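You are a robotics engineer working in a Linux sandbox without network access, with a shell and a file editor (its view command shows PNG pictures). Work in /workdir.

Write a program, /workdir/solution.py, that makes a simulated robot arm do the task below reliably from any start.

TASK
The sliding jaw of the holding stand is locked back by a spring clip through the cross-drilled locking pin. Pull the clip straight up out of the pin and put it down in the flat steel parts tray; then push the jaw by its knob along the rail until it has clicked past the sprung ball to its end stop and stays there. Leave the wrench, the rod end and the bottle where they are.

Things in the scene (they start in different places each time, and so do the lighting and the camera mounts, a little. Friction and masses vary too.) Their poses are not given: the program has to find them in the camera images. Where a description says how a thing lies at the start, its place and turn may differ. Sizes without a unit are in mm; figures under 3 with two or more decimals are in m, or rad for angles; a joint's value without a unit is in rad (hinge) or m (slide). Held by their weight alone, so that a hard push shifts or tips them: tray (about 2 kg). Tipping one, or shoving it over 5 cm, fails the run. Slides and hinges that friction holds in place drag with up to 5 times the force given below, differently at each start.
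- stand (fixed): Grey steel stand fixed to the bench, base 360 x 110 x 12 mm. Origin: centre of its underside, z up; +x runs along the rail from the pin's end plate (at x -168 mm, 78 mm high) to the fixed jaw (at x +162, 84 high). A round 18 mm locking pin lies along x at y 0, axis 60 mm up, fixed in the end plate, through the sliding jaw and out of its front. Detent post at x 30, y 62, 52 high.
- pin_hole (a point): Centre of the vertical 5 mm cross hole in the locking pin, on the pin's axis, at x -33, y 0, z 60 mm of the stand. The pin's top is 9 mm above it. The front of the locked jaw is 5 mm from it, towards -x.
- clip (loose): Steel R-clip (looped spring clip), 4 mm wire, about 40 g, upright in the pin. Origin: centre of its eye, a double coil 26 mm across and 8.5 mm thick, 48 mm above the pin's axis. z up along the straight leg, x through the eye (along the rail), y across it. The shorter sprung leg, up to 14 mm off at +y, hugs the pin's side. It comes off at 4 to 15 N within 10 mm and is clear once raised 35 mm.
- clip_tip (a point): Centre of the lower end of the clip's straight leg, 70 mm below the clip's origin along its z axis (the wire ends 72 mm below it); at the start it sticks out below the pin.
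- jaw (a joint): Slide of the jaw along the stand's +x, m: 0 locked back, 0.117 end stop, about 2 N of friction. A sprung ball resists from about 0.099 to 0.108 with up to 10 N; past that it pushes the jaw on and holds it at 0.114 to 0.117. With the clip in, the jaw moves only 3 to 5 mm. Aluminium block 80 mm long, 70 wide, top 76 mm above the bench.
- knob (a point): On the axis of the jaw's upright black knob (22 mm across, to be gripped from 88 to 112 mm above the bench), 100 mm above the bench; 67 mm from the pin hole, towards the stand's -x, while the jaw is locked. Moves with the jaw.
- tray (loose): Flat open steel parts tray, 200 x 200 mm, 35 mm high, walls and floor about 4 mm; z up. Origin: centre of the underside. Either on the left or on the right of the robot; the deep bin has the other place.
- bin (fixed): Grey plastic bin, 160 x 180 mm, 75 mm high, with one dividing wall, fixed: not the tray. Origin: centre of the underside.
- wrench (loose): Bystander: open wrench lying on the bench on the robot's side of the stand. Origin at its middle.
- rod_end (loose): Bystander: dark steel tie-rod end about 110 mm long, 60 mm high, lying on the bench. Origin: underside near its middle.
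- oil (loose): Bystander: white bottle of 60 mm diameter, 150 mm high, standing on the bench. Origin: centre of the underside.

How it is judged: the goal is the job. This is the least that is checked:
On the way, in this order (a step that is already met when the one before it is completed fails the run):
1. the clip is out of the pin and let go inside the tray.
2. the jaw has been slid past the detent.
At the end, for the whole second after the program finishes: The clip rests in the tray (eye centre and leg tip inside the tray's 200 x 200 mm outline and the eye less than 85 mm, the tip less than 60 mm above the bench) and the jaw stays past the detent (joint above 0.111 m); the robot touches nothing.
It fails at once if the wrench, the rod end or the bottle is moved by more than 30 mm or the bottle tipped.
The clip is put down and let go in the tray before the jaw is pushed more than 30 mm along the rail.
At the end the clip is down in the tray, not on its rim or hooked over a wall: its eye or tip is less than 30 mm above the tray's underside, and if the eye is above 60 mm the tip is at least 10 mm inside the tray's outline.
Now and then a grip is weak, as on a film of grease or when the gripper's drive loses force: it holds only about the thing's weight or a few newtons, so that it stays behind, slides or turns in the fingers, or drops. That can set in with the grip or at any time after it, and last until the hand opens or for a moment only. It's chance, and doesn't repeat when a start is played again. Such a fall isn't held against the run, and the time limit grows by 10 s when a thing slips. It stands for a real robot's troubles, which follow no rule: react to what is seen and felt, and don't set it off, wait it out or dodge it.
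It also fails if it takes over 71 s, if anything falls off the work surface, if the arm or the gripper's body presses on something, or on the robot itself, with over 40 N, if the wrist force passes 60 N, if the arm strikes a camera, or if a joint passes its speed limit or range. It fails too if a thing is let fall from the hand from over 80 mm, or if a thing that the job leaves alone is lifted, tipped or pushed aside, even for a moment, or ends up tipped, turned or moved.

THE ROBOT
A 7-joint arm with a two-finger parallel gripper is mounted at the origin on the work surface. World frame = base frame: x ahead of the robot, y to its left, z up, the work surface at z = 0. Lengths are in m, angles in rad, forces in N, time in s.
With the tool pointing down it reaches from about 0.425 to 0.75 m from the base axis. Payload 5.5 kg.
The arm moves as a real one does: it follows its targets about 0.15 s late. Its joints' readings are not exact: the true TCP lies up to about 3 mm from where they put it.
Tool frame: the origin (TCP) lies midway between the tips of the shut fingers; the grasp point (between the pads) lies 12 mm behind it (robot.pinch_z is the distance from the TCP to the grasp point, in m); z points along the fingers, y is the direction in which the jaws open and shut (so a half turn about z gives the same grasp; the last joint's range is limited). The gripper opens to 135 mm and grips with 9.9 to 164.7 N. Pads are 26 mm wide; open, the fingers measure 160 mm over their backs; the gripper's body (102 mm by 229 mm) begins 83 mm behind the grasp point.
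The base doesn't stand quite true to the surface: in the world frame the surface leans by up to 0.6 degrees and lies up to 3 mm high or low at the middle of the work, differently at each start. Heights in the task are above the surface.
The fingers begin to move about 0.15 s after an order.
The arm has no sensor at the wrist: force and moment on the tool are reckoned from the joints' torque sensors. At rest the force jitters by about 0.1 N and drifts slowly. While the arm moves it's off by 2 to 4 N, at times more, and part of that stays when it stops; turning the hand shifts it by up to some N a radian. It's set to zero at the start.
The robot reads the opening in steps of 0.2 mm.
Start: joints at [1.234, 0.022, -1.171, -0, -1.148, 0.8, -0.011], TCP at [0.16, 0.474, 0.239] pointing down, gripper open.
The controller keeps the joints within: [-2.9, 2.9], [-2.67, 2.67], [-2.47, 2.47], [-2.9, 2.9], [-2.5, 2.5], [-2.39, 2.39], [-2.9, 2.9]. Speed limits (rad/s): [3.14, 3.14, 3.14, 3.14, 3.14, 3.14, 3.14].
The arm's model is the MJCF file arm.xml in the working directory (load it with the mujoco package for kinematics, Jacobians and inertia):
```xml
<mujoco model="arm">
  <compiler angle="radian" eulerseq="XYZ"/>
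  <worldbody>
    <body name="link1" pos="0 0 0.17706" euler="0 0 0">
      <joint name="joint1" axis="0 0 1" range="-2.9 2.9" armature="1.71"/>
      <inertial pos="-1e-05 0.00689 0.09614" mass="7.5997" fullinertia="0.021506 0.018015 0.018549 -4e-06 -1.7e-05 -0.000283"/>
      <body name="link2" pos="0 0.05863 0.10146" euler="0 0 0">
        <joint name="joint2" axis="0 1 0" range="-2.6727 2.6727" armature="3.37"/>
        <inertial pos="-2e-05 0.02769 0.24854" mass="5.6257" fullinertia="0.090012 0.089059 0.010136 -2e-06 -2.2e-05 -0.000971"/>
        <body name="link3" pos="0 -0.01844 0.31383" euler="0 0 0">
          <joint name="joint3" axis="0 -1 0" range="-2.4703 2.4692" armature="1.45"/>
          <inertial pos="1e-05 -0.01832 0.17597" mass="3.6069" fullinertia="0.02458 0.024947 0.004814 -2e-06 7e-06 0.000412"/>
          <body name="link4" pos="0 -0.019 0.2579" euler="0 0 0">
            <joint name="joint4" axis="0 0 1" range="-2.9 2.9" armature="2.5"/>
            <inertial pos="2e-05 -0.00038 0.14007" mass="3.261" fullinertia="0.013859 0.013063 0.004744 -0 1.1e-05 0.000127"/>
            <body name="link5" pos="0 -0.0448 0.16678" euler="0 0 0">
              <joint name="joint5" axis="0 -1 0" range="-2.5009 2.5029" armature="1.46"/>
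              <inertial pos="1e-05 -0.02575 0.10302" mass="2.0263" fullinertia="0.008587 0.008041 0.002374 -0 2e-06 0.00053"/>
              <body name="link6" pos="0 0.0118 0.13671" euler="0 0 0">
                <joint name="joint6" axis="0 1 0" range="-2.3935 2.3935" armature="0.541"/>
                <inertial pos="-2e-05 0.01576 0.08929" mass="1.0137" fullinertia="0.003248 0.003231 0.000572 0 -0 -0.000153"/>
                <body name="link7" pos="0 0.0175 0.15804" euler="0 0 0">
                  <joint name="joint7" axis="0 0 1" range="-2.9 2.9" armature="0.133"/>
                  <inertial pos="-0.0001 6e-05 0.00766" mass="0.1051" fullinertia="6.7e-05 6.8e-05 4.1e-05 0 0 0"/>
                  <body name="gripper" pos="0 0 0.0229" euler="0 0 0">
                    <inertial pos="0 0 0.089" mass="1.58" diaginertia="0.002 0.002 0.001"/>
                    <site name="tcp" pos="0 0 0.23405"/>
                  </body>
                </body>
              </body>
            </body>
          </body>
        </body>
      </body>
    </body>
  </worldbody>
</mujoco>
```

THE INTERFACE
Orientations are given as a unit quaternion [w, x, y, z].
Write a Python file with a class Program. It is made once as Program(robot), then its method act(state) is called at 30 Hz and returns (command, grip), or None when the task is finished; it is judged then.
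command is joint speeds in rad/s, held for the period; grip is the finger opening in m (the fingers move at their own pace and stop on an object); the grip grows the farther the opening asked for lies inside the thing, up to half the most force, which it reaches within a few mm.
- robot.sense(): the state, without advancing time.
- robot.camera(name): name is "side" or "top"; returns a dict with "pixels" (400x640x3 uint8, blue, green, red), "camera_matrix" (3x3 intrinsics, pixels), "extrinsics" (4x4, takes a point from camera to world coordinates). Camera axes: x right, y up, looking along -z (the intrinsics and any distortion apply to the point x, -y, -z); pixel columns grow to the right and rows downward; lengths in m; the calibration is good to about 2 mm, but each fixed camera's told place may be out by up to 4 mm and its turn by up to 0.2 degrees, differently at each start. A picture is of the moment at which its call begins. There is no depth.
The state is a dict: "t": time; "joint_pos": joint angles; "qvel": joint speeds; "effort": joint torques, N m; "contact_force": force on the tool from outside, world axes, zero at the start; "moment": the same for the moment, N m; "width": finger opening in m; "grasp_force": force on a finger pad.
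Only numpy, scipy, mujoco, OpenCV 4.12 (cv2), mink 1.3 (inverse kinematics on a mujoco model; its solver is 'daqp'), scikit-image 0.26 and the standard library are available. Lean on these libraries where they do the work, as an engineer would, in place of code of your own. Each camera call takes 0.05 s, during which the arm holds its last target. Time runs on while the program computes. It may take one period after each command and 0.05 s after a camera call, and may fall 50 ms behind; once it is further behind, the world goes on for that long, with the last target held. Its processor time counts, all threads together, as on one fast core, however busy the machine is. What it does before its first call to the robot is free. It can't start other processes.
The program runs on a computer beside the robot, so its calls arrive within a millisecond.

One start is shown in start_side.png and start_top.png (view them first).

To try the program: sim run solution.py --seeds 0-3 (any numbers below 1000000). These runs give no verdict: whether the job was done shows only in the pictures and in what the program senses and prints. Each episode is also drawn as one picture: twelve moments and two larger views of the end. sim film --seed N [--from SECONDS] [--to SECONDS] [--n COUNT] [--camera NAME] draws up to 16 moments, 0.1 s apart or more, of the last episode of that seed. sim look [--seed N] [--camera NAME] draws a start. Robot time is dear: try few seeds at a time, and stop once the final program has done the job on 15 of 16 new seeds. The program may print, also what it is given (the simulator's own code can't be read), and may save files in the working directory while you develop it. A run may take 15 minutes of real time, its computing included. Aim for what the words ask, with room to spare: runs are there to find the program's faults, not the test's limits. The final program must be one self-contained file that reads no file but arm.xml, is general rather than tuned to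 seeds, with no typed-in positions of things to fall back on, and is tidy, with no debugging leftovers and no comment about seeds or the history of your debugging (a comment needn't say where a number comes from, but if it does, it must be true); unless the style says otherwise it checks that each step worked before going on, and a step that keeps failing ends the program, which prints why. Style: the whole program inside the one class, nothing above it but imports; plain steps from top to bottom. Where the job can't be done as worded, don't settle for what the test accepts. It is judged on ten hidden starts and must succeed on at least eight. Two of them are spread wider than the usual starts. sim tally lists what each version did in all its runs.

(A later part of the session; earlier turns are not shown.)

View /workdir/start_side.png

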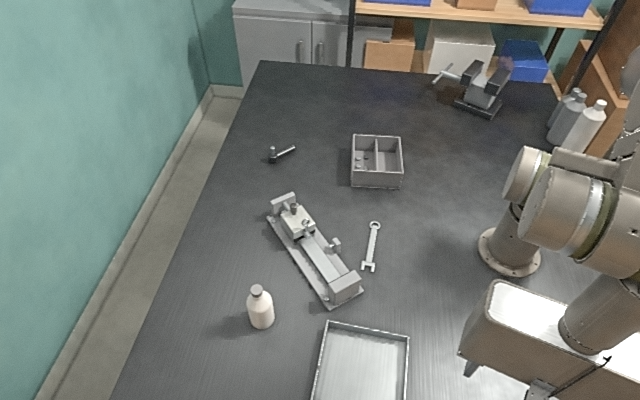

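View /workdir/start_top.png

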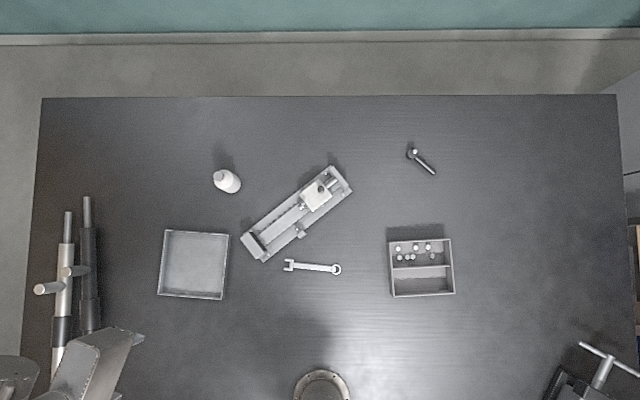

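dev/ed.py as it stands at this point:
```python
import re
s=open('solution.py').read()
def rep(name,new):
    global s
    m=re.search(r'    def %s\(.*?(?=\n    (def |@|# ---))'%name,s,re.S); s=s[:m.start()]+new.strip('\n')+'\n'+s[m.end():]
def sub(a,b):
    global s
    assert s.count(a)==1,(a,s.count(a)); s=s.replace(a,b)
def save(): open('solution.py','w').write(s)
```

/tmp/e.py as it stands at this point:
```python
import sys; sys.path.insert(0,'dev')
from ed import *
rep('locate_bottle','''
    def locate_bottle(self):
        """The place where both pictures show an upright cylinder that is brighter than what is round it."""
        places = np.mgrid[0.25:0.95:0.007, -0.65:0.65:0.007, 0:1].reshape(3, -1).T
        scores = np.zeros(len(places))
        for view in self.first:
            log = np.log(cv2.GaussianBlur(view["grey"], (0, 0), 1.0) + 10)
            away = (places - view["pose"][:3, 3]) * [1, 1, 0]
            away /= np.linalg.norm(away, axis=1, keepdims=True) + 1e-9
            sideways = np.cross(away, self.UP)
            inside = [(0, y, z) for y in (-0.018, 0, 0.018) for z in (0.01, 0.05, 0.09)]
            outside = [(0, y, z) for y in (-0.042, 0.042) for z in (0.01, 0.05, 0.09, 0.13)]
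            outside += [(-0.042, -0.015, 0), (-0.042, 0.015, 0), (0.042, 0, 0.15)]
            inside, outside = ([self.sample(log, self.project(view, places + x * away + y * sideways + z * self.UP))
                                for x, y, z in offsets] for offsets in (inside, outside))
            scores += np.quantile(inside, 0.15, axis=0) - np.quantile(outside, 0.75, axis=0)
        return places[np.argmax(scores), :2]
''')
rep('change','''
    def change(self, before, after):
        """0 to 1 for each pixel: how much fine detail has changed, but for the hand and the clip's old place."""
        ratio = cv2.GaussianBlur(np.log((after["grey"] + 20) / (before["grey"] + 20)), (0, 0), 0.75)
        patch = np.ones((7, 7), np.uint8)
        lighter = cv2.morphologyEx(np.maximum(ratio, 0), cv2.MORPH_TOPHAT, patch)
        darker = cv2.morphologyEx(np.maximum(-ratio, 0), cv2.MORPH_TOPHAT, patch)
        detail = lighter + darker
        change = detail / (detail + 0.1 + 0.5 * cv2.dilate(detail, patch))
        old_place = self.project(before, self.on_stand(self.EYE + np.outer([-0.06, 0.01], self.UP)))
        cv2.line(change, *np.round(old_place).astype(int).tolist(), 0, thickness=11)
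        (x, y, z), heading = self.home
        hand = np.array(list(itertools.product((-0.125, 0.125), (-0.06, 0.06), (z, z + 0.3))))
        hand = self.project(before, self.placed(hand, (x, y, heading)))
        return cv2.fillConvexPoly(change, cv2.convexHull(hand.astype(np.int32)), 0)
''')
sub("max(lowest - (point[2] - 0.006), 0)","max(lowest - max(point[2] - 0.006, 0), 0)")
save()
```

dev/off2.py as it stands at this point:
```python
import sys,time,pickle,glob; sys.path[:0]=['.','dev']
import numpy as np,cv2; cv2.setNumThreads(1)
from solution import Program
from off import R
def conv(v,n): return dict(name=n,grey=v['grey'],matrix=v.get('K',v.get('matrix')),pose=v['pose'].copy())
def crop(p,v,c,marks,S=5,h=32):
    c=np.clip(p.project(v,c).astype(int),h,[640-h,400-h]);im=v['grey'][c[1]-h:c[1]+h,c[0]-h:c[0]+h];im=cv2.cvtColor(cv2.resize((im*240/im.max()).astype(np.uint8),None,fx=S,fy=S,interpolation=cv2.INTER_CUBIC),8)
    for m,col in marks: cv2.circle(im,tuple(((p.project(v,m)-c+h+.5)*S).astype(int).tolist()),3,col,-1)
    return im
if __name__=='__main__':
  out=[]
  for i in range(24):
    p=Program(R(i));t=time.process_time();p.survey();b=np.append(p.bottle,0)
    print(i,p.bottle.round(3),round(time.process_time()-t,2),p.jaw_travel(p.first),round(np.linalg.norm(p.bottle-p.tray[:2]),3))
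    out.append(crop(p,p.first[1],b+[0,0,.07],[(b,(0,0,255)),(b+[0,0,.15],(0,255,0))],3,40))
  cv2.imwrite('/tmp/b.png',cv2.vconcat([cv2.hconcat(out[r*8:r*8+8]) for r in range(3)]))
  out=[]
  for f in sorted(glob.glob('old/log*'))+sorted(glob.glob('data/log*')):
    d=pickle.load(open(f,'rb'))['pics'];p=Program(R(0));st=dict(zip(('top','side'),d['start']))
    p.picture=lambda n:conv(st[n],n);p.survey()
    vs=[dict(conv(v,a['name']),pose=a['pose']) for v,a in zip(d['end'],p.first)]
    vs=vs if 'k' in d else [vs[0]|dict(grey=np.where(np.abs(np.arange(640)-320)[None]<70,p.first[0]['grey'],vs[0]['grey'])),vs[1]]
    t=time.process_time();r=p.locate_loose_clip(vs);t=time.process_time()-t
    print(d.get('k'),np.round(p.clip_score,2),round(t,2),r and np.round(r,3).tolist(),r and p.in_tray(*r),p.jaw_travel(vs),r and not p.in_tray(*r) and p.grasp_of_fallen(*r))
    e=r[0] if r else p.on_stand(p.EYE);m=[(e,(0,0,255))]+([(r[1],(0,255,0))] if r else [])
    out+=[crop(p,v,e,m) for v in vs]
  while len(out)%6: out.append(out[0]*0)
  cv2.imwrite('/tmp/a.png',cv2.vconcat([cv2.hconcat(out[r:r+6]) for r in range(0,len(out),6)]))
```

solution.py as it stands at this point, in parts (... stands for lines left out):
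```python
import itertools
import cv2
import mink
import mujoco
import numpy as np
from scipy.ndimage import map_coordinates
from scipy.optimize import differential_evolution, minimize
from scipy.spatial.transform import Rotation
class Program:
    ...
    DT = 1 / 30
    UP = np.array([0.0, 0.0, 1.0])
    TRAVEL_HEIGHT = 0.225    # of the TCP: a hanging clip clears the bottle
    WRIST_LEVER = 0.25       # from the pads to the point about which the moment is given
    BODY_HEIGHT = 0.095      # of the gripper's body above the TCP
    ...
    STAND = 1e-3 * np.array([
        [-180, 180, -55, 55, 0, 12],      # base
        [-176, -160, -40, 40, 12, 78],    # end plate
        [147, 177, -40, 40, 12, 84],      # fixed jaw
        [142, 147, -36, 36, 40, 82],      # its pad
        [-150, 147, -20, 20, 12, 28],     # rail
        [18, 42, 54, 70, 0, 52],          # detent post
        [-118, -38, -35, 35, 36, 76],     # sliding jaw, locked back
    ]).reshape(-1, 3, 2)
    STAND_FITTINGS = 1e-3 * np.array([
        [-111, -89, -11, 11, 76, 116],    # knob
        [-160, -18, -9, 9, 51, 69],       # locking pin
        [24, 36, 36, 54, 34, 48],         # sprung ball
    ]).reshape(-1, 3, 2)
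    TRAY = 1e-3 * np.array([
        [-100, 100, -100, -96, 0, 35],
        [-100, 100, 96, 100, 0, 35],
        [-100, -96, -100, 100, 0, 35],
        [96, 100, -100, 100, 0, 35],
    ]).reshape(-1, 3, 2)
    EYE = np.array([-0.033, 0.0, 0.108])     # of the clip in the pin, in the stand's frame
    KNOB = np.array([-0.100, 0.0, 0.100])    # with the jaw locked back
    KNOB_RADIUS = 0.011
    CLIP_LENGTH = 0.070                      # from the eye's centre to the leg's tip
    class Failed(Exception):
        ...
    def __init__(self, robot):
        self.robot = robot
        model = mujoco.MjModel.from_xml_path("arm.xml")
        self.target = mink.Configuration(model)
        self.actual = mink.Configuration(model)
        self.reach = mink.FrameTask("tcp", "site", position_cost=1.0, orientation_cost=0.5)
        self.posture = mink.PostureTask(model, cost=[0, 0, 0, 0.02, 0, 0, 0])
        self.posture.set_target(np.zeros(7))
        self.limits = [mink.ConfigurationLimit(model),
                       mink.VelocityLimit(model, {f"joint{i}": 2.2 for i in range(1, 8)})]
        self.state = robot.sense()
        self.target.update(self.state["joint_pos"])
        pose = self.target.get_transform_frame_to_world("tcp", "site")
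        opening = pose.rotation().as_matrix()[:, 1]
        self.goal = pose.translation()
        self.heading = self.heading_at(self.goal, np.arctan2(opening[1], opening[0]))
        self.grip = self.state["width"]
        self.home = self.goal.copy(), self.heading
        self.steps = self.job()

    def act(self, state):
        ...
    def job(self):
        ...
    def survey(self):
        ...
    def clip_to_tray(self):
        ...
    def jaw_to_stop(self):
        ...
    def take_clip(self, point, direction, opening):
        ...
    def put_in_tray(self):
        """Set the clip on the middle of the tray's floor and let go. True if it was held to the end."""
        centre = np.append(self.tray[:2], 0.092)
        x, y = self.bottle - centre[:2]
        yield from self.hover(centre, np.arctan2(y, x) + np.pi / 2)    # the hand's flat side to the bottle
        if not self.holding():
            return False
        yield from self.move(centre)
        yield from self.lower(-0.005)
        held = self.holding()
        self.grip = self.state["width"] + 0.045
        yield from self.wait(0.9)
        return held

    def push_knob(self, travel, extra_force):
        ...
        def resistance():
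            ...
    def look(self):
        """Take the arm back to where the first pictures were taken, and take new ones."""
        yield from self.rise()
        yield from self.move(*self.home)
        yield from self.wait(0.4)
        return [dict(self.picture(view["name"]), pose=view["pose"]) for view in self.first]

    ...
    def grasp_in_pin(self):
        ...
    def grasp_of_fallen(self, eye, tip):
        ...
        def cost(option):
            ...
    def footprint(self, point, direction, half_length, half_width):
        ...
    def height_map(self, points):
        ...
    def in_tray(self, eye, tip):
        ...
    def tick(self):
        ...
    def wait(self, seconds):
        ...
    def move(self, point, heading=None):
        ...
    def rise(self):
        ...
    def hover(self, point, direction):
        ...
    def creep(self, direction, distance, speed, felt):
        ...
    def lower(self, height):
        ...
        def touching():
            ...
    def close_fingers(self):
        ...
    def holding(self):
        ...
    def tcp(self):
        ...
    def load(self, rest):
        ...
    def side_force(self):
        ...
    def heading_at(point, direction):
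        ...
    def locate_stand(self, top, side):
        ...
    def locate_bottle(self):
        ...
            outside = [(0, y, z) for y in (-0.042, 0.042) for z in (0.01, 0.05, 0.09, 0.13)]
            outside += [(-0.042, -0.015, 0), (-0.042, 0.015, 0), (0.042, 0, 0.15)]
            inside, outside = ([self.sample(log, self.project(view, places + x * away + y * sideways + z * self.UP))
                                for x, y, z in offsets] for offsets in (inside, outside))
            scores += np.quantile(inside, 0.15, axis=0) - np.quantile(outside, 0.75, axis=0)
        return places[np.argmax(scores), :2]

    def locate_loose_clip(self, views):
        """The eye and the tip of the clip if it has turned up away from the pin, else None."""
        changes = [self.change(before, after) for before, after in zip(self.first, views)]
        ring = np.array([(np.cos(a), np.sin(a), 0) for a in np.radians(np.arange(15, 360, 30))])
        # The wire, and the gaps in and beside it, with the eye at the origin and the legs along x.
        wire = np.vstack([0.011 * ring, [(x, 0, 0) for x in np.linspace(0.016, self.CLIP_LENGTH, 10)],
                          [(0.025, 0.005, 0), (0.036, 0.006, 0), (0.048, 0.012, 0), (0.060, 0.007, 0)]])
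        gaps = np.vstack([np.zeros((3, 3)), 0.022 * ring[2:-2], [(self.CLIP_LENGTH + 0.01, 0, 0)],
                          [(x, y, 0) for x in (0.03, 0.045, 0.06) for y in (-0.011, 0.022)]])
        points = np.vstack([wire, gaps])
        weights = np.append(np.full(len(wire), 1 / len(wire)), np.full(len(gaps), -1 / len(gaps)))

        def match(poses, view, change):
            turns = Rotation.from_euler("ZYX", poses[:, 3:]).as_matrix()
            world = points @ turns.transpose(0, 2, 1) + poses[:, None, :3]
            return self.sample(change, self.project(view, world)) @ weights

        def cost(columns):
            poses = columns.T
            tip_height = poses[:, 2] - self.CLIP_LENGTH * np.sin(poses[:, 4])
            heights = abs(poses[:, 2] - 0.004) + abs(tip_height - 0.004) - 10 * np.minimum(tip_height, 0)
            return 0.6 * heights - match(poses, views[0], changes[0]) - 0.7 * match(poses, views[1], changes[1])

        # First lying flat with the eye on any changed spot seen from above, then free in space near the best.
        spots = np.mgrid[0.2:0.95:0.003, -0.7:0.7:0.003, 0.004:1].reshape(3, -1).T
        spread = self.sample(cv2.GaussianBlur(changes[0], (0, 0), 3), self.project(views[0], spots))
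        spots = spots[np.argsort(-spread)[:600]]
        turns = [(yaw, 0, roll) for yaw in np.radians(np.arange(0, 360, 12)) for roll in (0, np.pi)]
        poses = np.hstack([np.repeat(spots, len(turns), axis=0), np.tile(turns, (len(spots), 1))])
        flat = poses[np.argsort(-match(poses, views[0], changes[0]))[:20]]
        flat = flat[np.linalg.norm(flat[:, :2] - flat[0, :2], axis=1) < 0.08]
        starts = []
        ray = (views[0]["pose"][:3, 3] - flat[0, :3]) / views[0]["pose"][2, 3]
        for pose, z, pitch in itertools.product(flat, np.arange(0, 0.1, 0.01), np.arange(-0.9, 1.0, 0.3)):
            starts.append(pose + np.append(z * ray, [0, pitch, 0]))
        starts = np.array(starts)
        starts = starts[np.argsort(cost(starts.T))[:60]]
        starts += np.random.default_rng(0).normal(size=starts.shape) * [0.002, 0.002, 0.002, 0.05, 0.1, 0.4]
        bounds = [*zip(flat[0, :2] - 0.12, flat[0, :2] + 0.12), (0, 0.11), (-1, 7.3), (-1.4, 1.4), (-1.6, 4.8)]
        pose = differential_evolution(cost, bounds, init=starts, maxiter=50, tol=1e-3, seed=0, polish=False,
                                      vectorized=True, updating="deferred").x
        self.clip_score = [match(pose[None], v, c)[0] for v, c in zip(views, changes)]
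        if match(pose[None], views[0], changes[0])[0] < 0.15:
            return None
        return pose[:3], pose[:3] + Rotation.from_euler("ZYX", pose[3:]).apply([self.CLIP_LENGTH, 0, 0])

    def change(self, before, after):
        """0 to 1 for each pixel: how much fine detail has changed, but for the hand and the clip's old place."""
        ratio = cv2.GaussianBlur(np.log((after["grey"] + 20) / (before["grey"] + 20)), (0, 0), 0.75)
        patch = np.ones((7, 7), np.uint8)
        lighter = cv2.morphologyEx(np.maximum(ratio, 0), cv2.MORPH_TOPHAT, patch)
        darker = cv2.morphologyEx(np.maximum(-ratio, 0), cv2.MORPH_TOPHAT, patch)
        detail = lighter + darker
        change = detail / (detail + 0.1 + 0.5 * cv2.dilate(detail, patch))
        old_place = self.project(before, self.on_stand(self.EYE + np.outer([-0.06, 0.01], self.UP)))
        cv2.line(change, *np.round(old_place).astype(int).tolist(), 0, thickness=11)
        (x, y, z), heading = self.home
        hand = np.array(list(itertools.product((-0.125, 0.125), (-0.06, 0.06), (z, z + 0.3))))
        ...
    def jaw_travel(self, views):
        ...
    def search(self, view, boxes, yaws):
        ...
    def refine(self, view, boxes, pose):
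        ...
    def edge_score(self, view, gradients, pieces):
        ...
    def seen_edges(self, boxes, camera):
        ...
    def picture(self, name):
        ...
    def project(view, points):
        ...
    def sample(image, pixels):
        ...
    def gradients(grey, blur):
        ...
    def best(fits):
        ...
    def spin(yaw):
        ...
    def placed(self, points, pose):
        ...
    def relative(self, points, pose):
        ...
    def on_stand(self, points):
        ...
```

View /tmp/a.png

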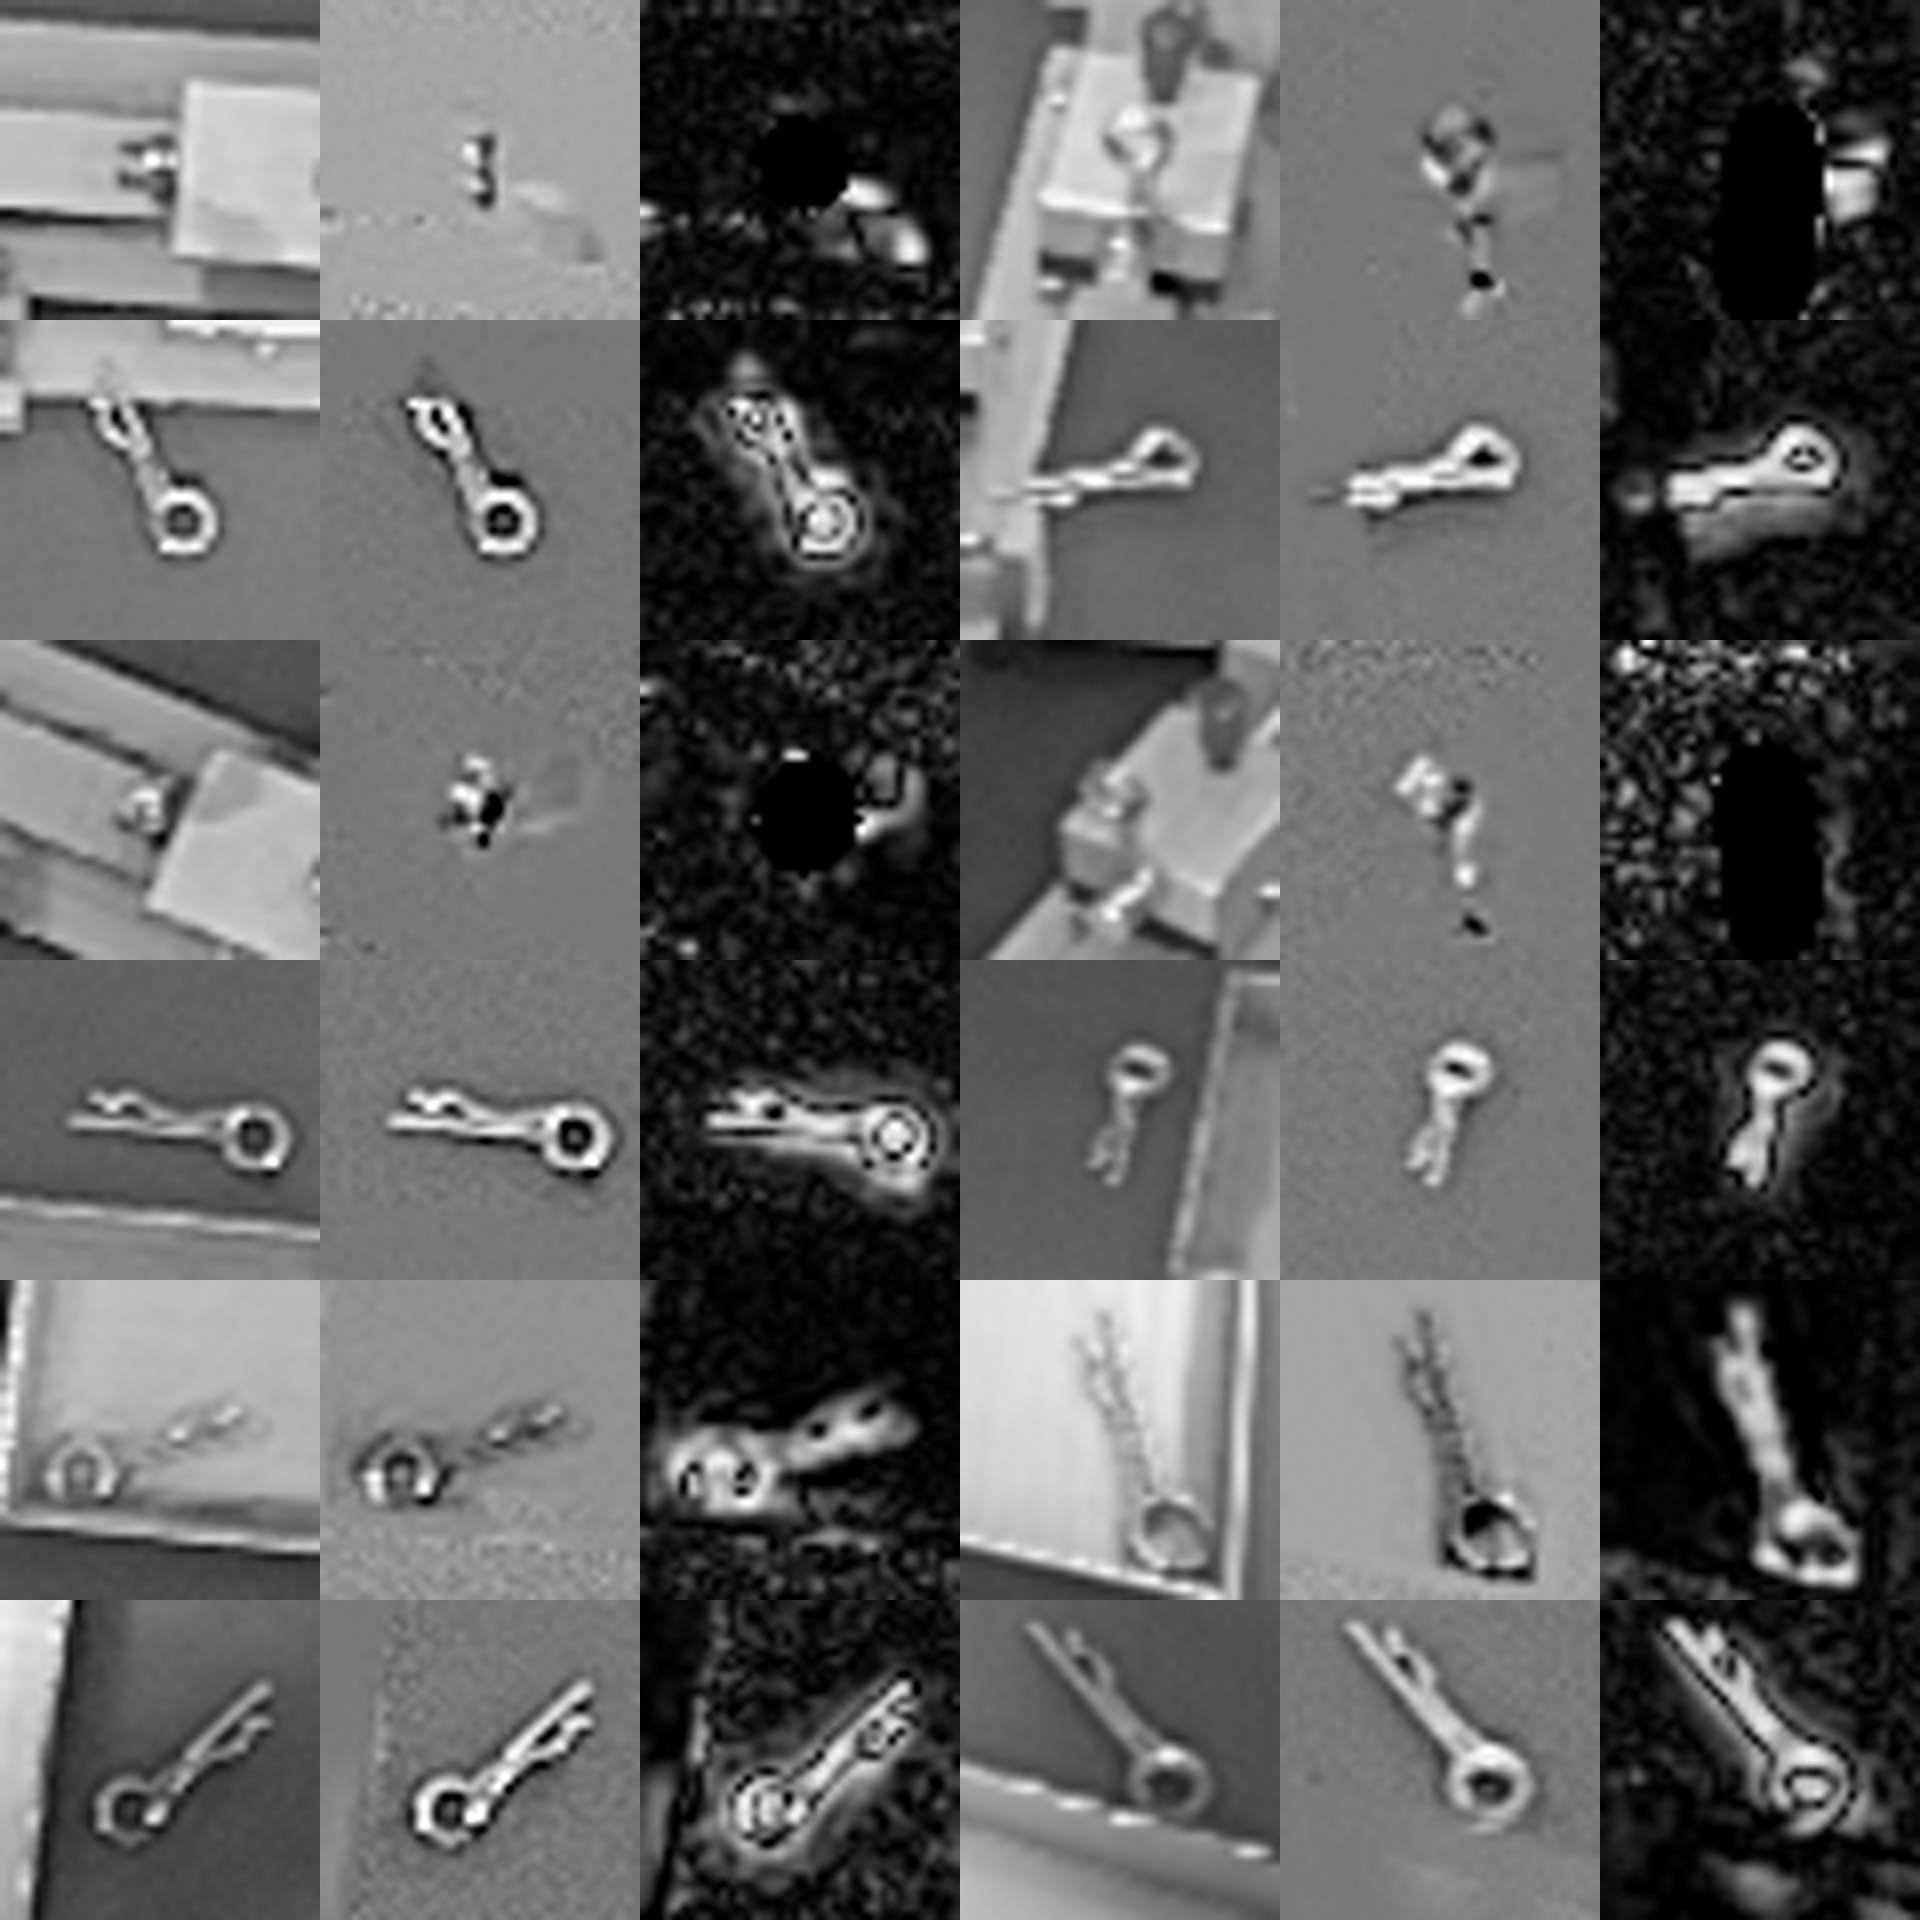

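```bash
cd /workdir; cat > /tmp/e.py <<'E'
import sys; sys.path.insert(0,'dev')
from ed import *
sub("        detail = lighter + darker\n        change = detail / (detail + 0.1 + 0.5 * cv2.dilate(detail, patch))\n",
"        detail = lighter + np.maximum(darker - cv2.dilate(lighter, patch), 0)    # not the shade beside bright wire\n        change = detail / (detail + 0.1)\n")
rep('locate_loose_clip','''
    def locate_loose_clip(self, views):
        """The eye and the tip of the clip if it has turned up away from the pin, else None."""
        top, side = (dict(after, change=self.change(before, after)) for before, after in zip(self.first, views))

        def cost(columns):
            poses = columns.T
            eye_height, tip_height = poses[:, 2], poses[:, 2] - self.CLIP_LENGTH * np.sin(poses[:, 4])
            off_bench = abs(eye_height - 0.004) + abs(tip_height - 0.004) - 10 * np.minimum(tip_height, 0)
            return 0.6 * off_bench - self.clip_match(top, poses) - 0.7 * self.clip_match(side, poses)

        # First from above alone: lying flat, with the eye on any of the most changed spots within reach.
        spots = np.mgrid[0.15:0.85:0.003, -0.6:0.6:0.003, 0.004:1].reshape(3, -1).T
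        spots = spots[abs(np.linalg.norm(spots, axis=1) - 0.56) < 0.27]
        changed = self.sample(cv2.GaussianBlur(top["change"], (0, 0), 3), self.project(top, spots))
        spots = spots[np.argsort(-changed)[:600]]
        turns = [(yaw, 0, roll) for yaw in np.radians(np.arange(0, 360, 10)) for roll in (0, np.pi)]
        flat = np.hstack([np.repeat(spots, len(turns), axis=0), np.tile(turns, (len(spots), 1))])
        flat = flat[np.argsort(-self.clip_match(top, flat))]
        flat = flat[np.linalg.norm(flat[:, :2] - flat[0, :2], axis=1) < 0.09]

        # Then in space with both cameras, once for each end as the eye.
        ray = (top["pose"][:3, 3] - flat[0, :3]) / top["pose"][2, 3]
        bounds = [*zip(flat[0, :2] - 0.13, flat[0, :2] + 0.13), (0, 0.11), (-1, 7.3), (-1.4, 1.4), (-1.6, 4.8)]
        same_way = np.cos(flat[:, 3] - flat[0, 3]) > 0
        fits = []
        for guesses in filter(len, (flat[same_way][:10], flat[~same_way][:10])):
            starts = np.array([pose + np.append(z * ray, [0, pitch, 0]) for pose, z, pitch in
                               itertools.product(guesses, np.arange(0, 0.1, 0.008), np.arange(-0.9, 1.0, 0.3))])
            starts = starts[np.argsort(cost(starts.T))[:60]]
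            starts += np.random.default_rng(0).normal(size=starts.shape) * [0.002, 0.002, 0.002, 0.05, 0.1, 0.4]
            fit = differential_evolution(cost, bounds, init=starts, maxiter=60, tol=1e-3, seed=0, polish=False,
                                         vectorized=True, updating="deferred")
            fits.append((-fit.fun, fit.x))
        score, pose = self.best(fits)
        self.clip_score = [fits[0][0],fits[-1][0],self.clip_match(top, pose[None])[0],self.clip_match(side, pose[None])[0]]
        if score < 0.2:
            return None
        return pose[:3], pose[:3] + Rotation.from_euler("ZYX", pose[3:]).apply([self.CLIP_LENGTH, 0, 0])

    def clip_match(self, view, poses):
        """For each pose (eye x, y, z, yaw, pitch, roll): the change on the clip's wire less that beside it."""
        ring = np.array([(np.cos(a), np.sin(a), 0) for a in np.radians(np.arange(15, 360, 30))])
        straight_leg = [(x, 0, 0) for x in np.linspace(0.016, self.CLIP_LENGTH, 9)]
        sprung_leg = [(0.025, 0.004, 0), (0.036, 0.006, 0), (0.048, 0.011, 0), (0.060, 0.008, 0)]
        wire = np.vstack([0.011 * ring, straight_leg, sprung_leg])
        gaps = np.vstack([(0, 0, 0), 0.021 * ring[2:-2], (self.CLIP_LENGTH + 0.01, 0, 0),
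                          [(x, y, 0) for x in (0.025, 0.04, 0.055, 0.07) for y in (-0.009, 0.02)]])
        turns = Rotation.from_euler("ZYX", poses[:, 3:]).as_matrix().transpose(0, 2, 1)
        on, off = (self.sample(view["change"], self.project(view, points @ turns + poses[:, None, :3])).mean(1)
                   for points in (wire, gaps))
        return on - off
''')
sub("        scores = np.zeros(len(places))\n        for view in self.first:\n            log","        scores = []\n        for view in self.first:\n            log")
sub("scores += np.quantile(inside, 0.15, axis=0) - np.quantile(outside, 0.75, axis=0)","scores.append(np.min(inside, axis=0) - np.quantile(outside, 0.75, axis=0))")
sub("np.argmax(scores), :2]","np.argmax(np.min(scores, axis=0) + 0.3 * np.max(scores, axis=0)), :2]")
sub("        yield from self.move(*self.home)\n","        self.grip = self.home_grip\n        yield from self.move(*self.home)\n")
sub('self.grip = self.state["width"]\n        self.home =','self.grip = self.home_grip = self.state["width"]\n        self.home =')
save()
E
python /tmp/e.py;OMP_NUM_THREADS=1 python dev/off2.py
```

View /tmp/a.png

```text
0 [0.656 0.337] 0.83 0.0 0.732
1 [0.656 0.365] 0.84 0.0 0.241
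2 [ 0.355 -0.328] 0.84 0.0 0.704
3 [0.719 0.281] 0.83 0.0 0.241
4 [0.509 0.106] 0.81 0.0 0.294
5 [0.635 0.295] 0.83 0.0 0.633
6 [0.663 0.309] 0.83 0.0 0.34
7 [0.642 0.337] 0.84 0.0 0.745
8 [0.621 0.302] 0.86 0.001 0.242
9 [0.719 0.33 ] 0.85 0.0 0.4
10 [0.747 0.33 ] 0.82 0.0 0.815
11 [0.656 0.288] 0.84 0.0 0.719
12 [0.642 0.323] 0.85 0.001 0.757
13 [0.733 0.281] 0.84 0.0 0.7
14 [0.649 0.288] 0.85 0.0 0.542
15 [0.306 0.4  ] 0.83 0.0 0.706
16 [0.292 0.316] 0.84 0.0 0.718
17 [0.432 0.274] 0.82 0.0 0.685
18 [0.698 0.267] 0.84 0.0 0.372
19 [0.677 0.281] 0.83 0.0 0.599
20 [0.656 0.281] 0.85 0.0 0.746
21 [ 0.299 -0.342] 0.86 0.001 0.609
22 [0.25  0.365] 0.86 0.0 0.721
23 [0.383 0.204] 0.83 0.0 0.662
None [0.72 0.59 0.56 0.23] 0.31 [[0.388, 0.492, 0.006], [0.408, 0.425, 0.012]] True 0.0 False
None [0.63 0.62 0.43 0.33] 0.27 [[0.388, -0.351, 0.011], [0.329, -0.351, 0.048]] True 0.0 False
0 [0.24 0.21 0.11 0.27] 0.26 [[0.466, -0.039, 0.076], [0.47, -0.094, 0.033]] False 0.0 (array([ 0.46562841, -0.04025457,  0.05824884]), np.float64(0.771294126805048), 0.044)
1 [1.02 0.79 0.55 0.71] 0.27 [[0.556, -0.1, 0.013], [0.617, -0.067, 0.023]] False 0.0 (array([ 0.55798978, -0.09852922, -0.00260867]), np.float64(1.708843832433622), 0.044)
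2 [ 0.23  0.25  0.3  -0.  ] 0.28 [[0.613, -0.114, 0.003], [0.597, -0.098, 0.069]] False 0.0 (array([ 0.60136032, -0.10211484,  0.03635838]), np.float64(3.92764417533878), 0.034)
3 [1.24 0.85 0.69 0.79] 0.26 [[0.459, 0.237, 0.012], [0.511, 0.191, 0.005]] False 0.001 (array([ 0.48792796,  0.2119025 , -0.00781291]), np.float64(0.8424939514726842), 0.034)
4 [1.26 0.77 0.74 0.75] 0.27 [[0.371, 0.206, 0.011], [0.435, 0.18, 0.004]] False 0.0 (array([ 0.37286308,  0.20532911, -0.00560743]), np.float64(1.1826389575782463), 0.044)
5 [1.18 0.84 0.69 0.71] 0.25 [[0.453, -0.401, 0.008], [0.457, -0.331, 0.003]] False 0.0 (array([ 0.4542223 , -0.37614245, -0.00964041]), np.float64(3.0733046264703923), 0.034)
6 [0.77 0.6  0.38 0.56] 0.26 [[0.297, 0.357, 0.0], [0.318, 0.29, -0.0]] True 0.001 False
7 [1.06 0.65 0.61 0.66] 0.26 [[0.293, 0.203, 0.018], [0.337, 0.149, 0.007]] False 0.0 (array([0.29465231, 0.20096425, 0.00174403]), np.float64(-0.006086558274016274), 0.044)
```

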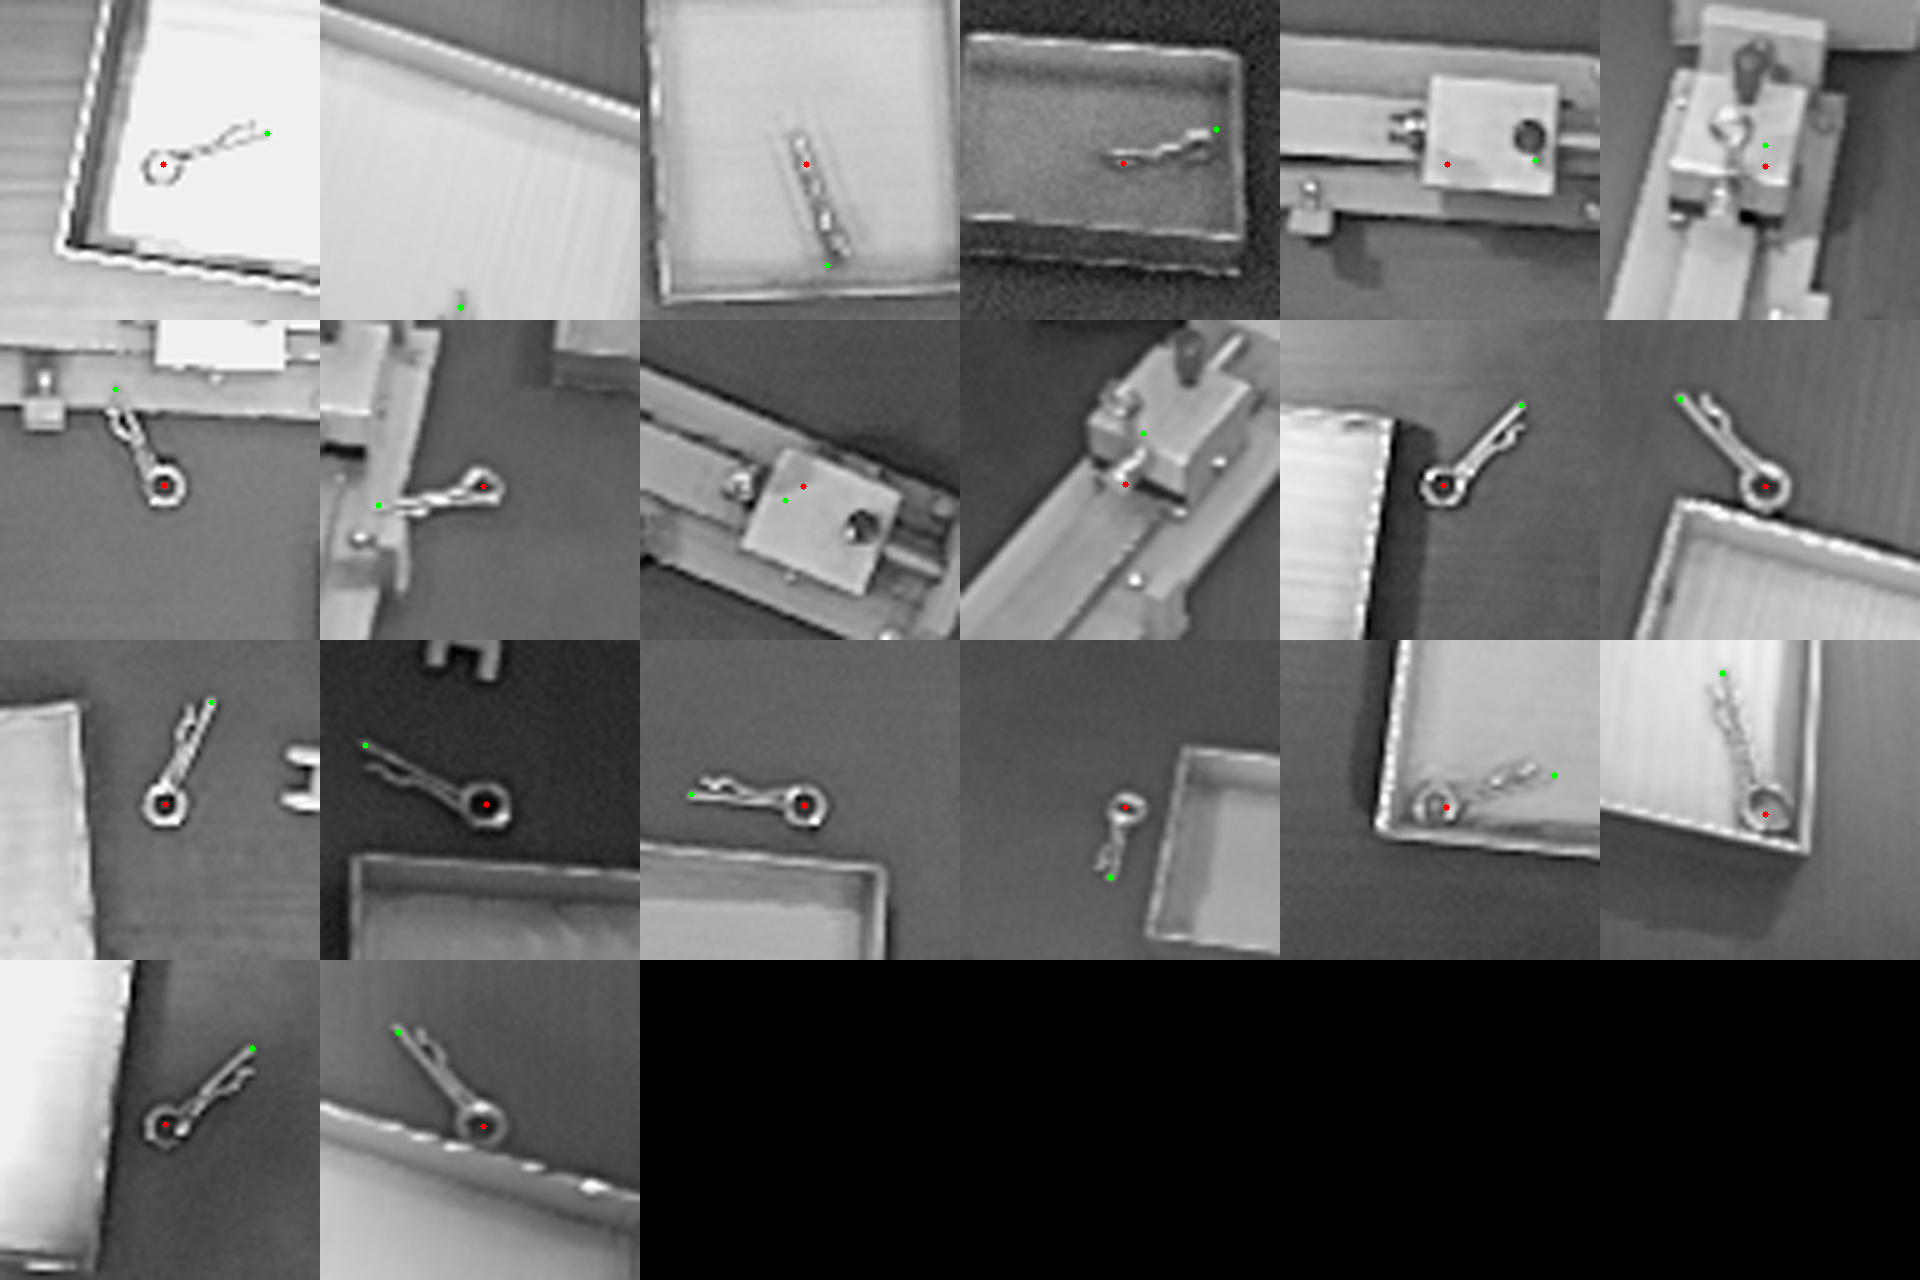

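```bash
cd /workdir; python -c "
import cv2,pickle
ims=[cv2.hconcat([pickle.load(open(f'data/s{i}.pkl','rb'))[n][0]['pixels'][y:y+200,130:370] for n,y in (('top',100),('side',200))]) for i in (2,4,15,16,17,21,22,23)]
cv2.imwrite('/tmp/a.png',cv2.resize(cv2.vconcat([cv2.hconcat(ims[r:r+2]) for r in range(0,8,2)]),None,fx=1.7,fy=1.7))"
```

View /tmp/a.png

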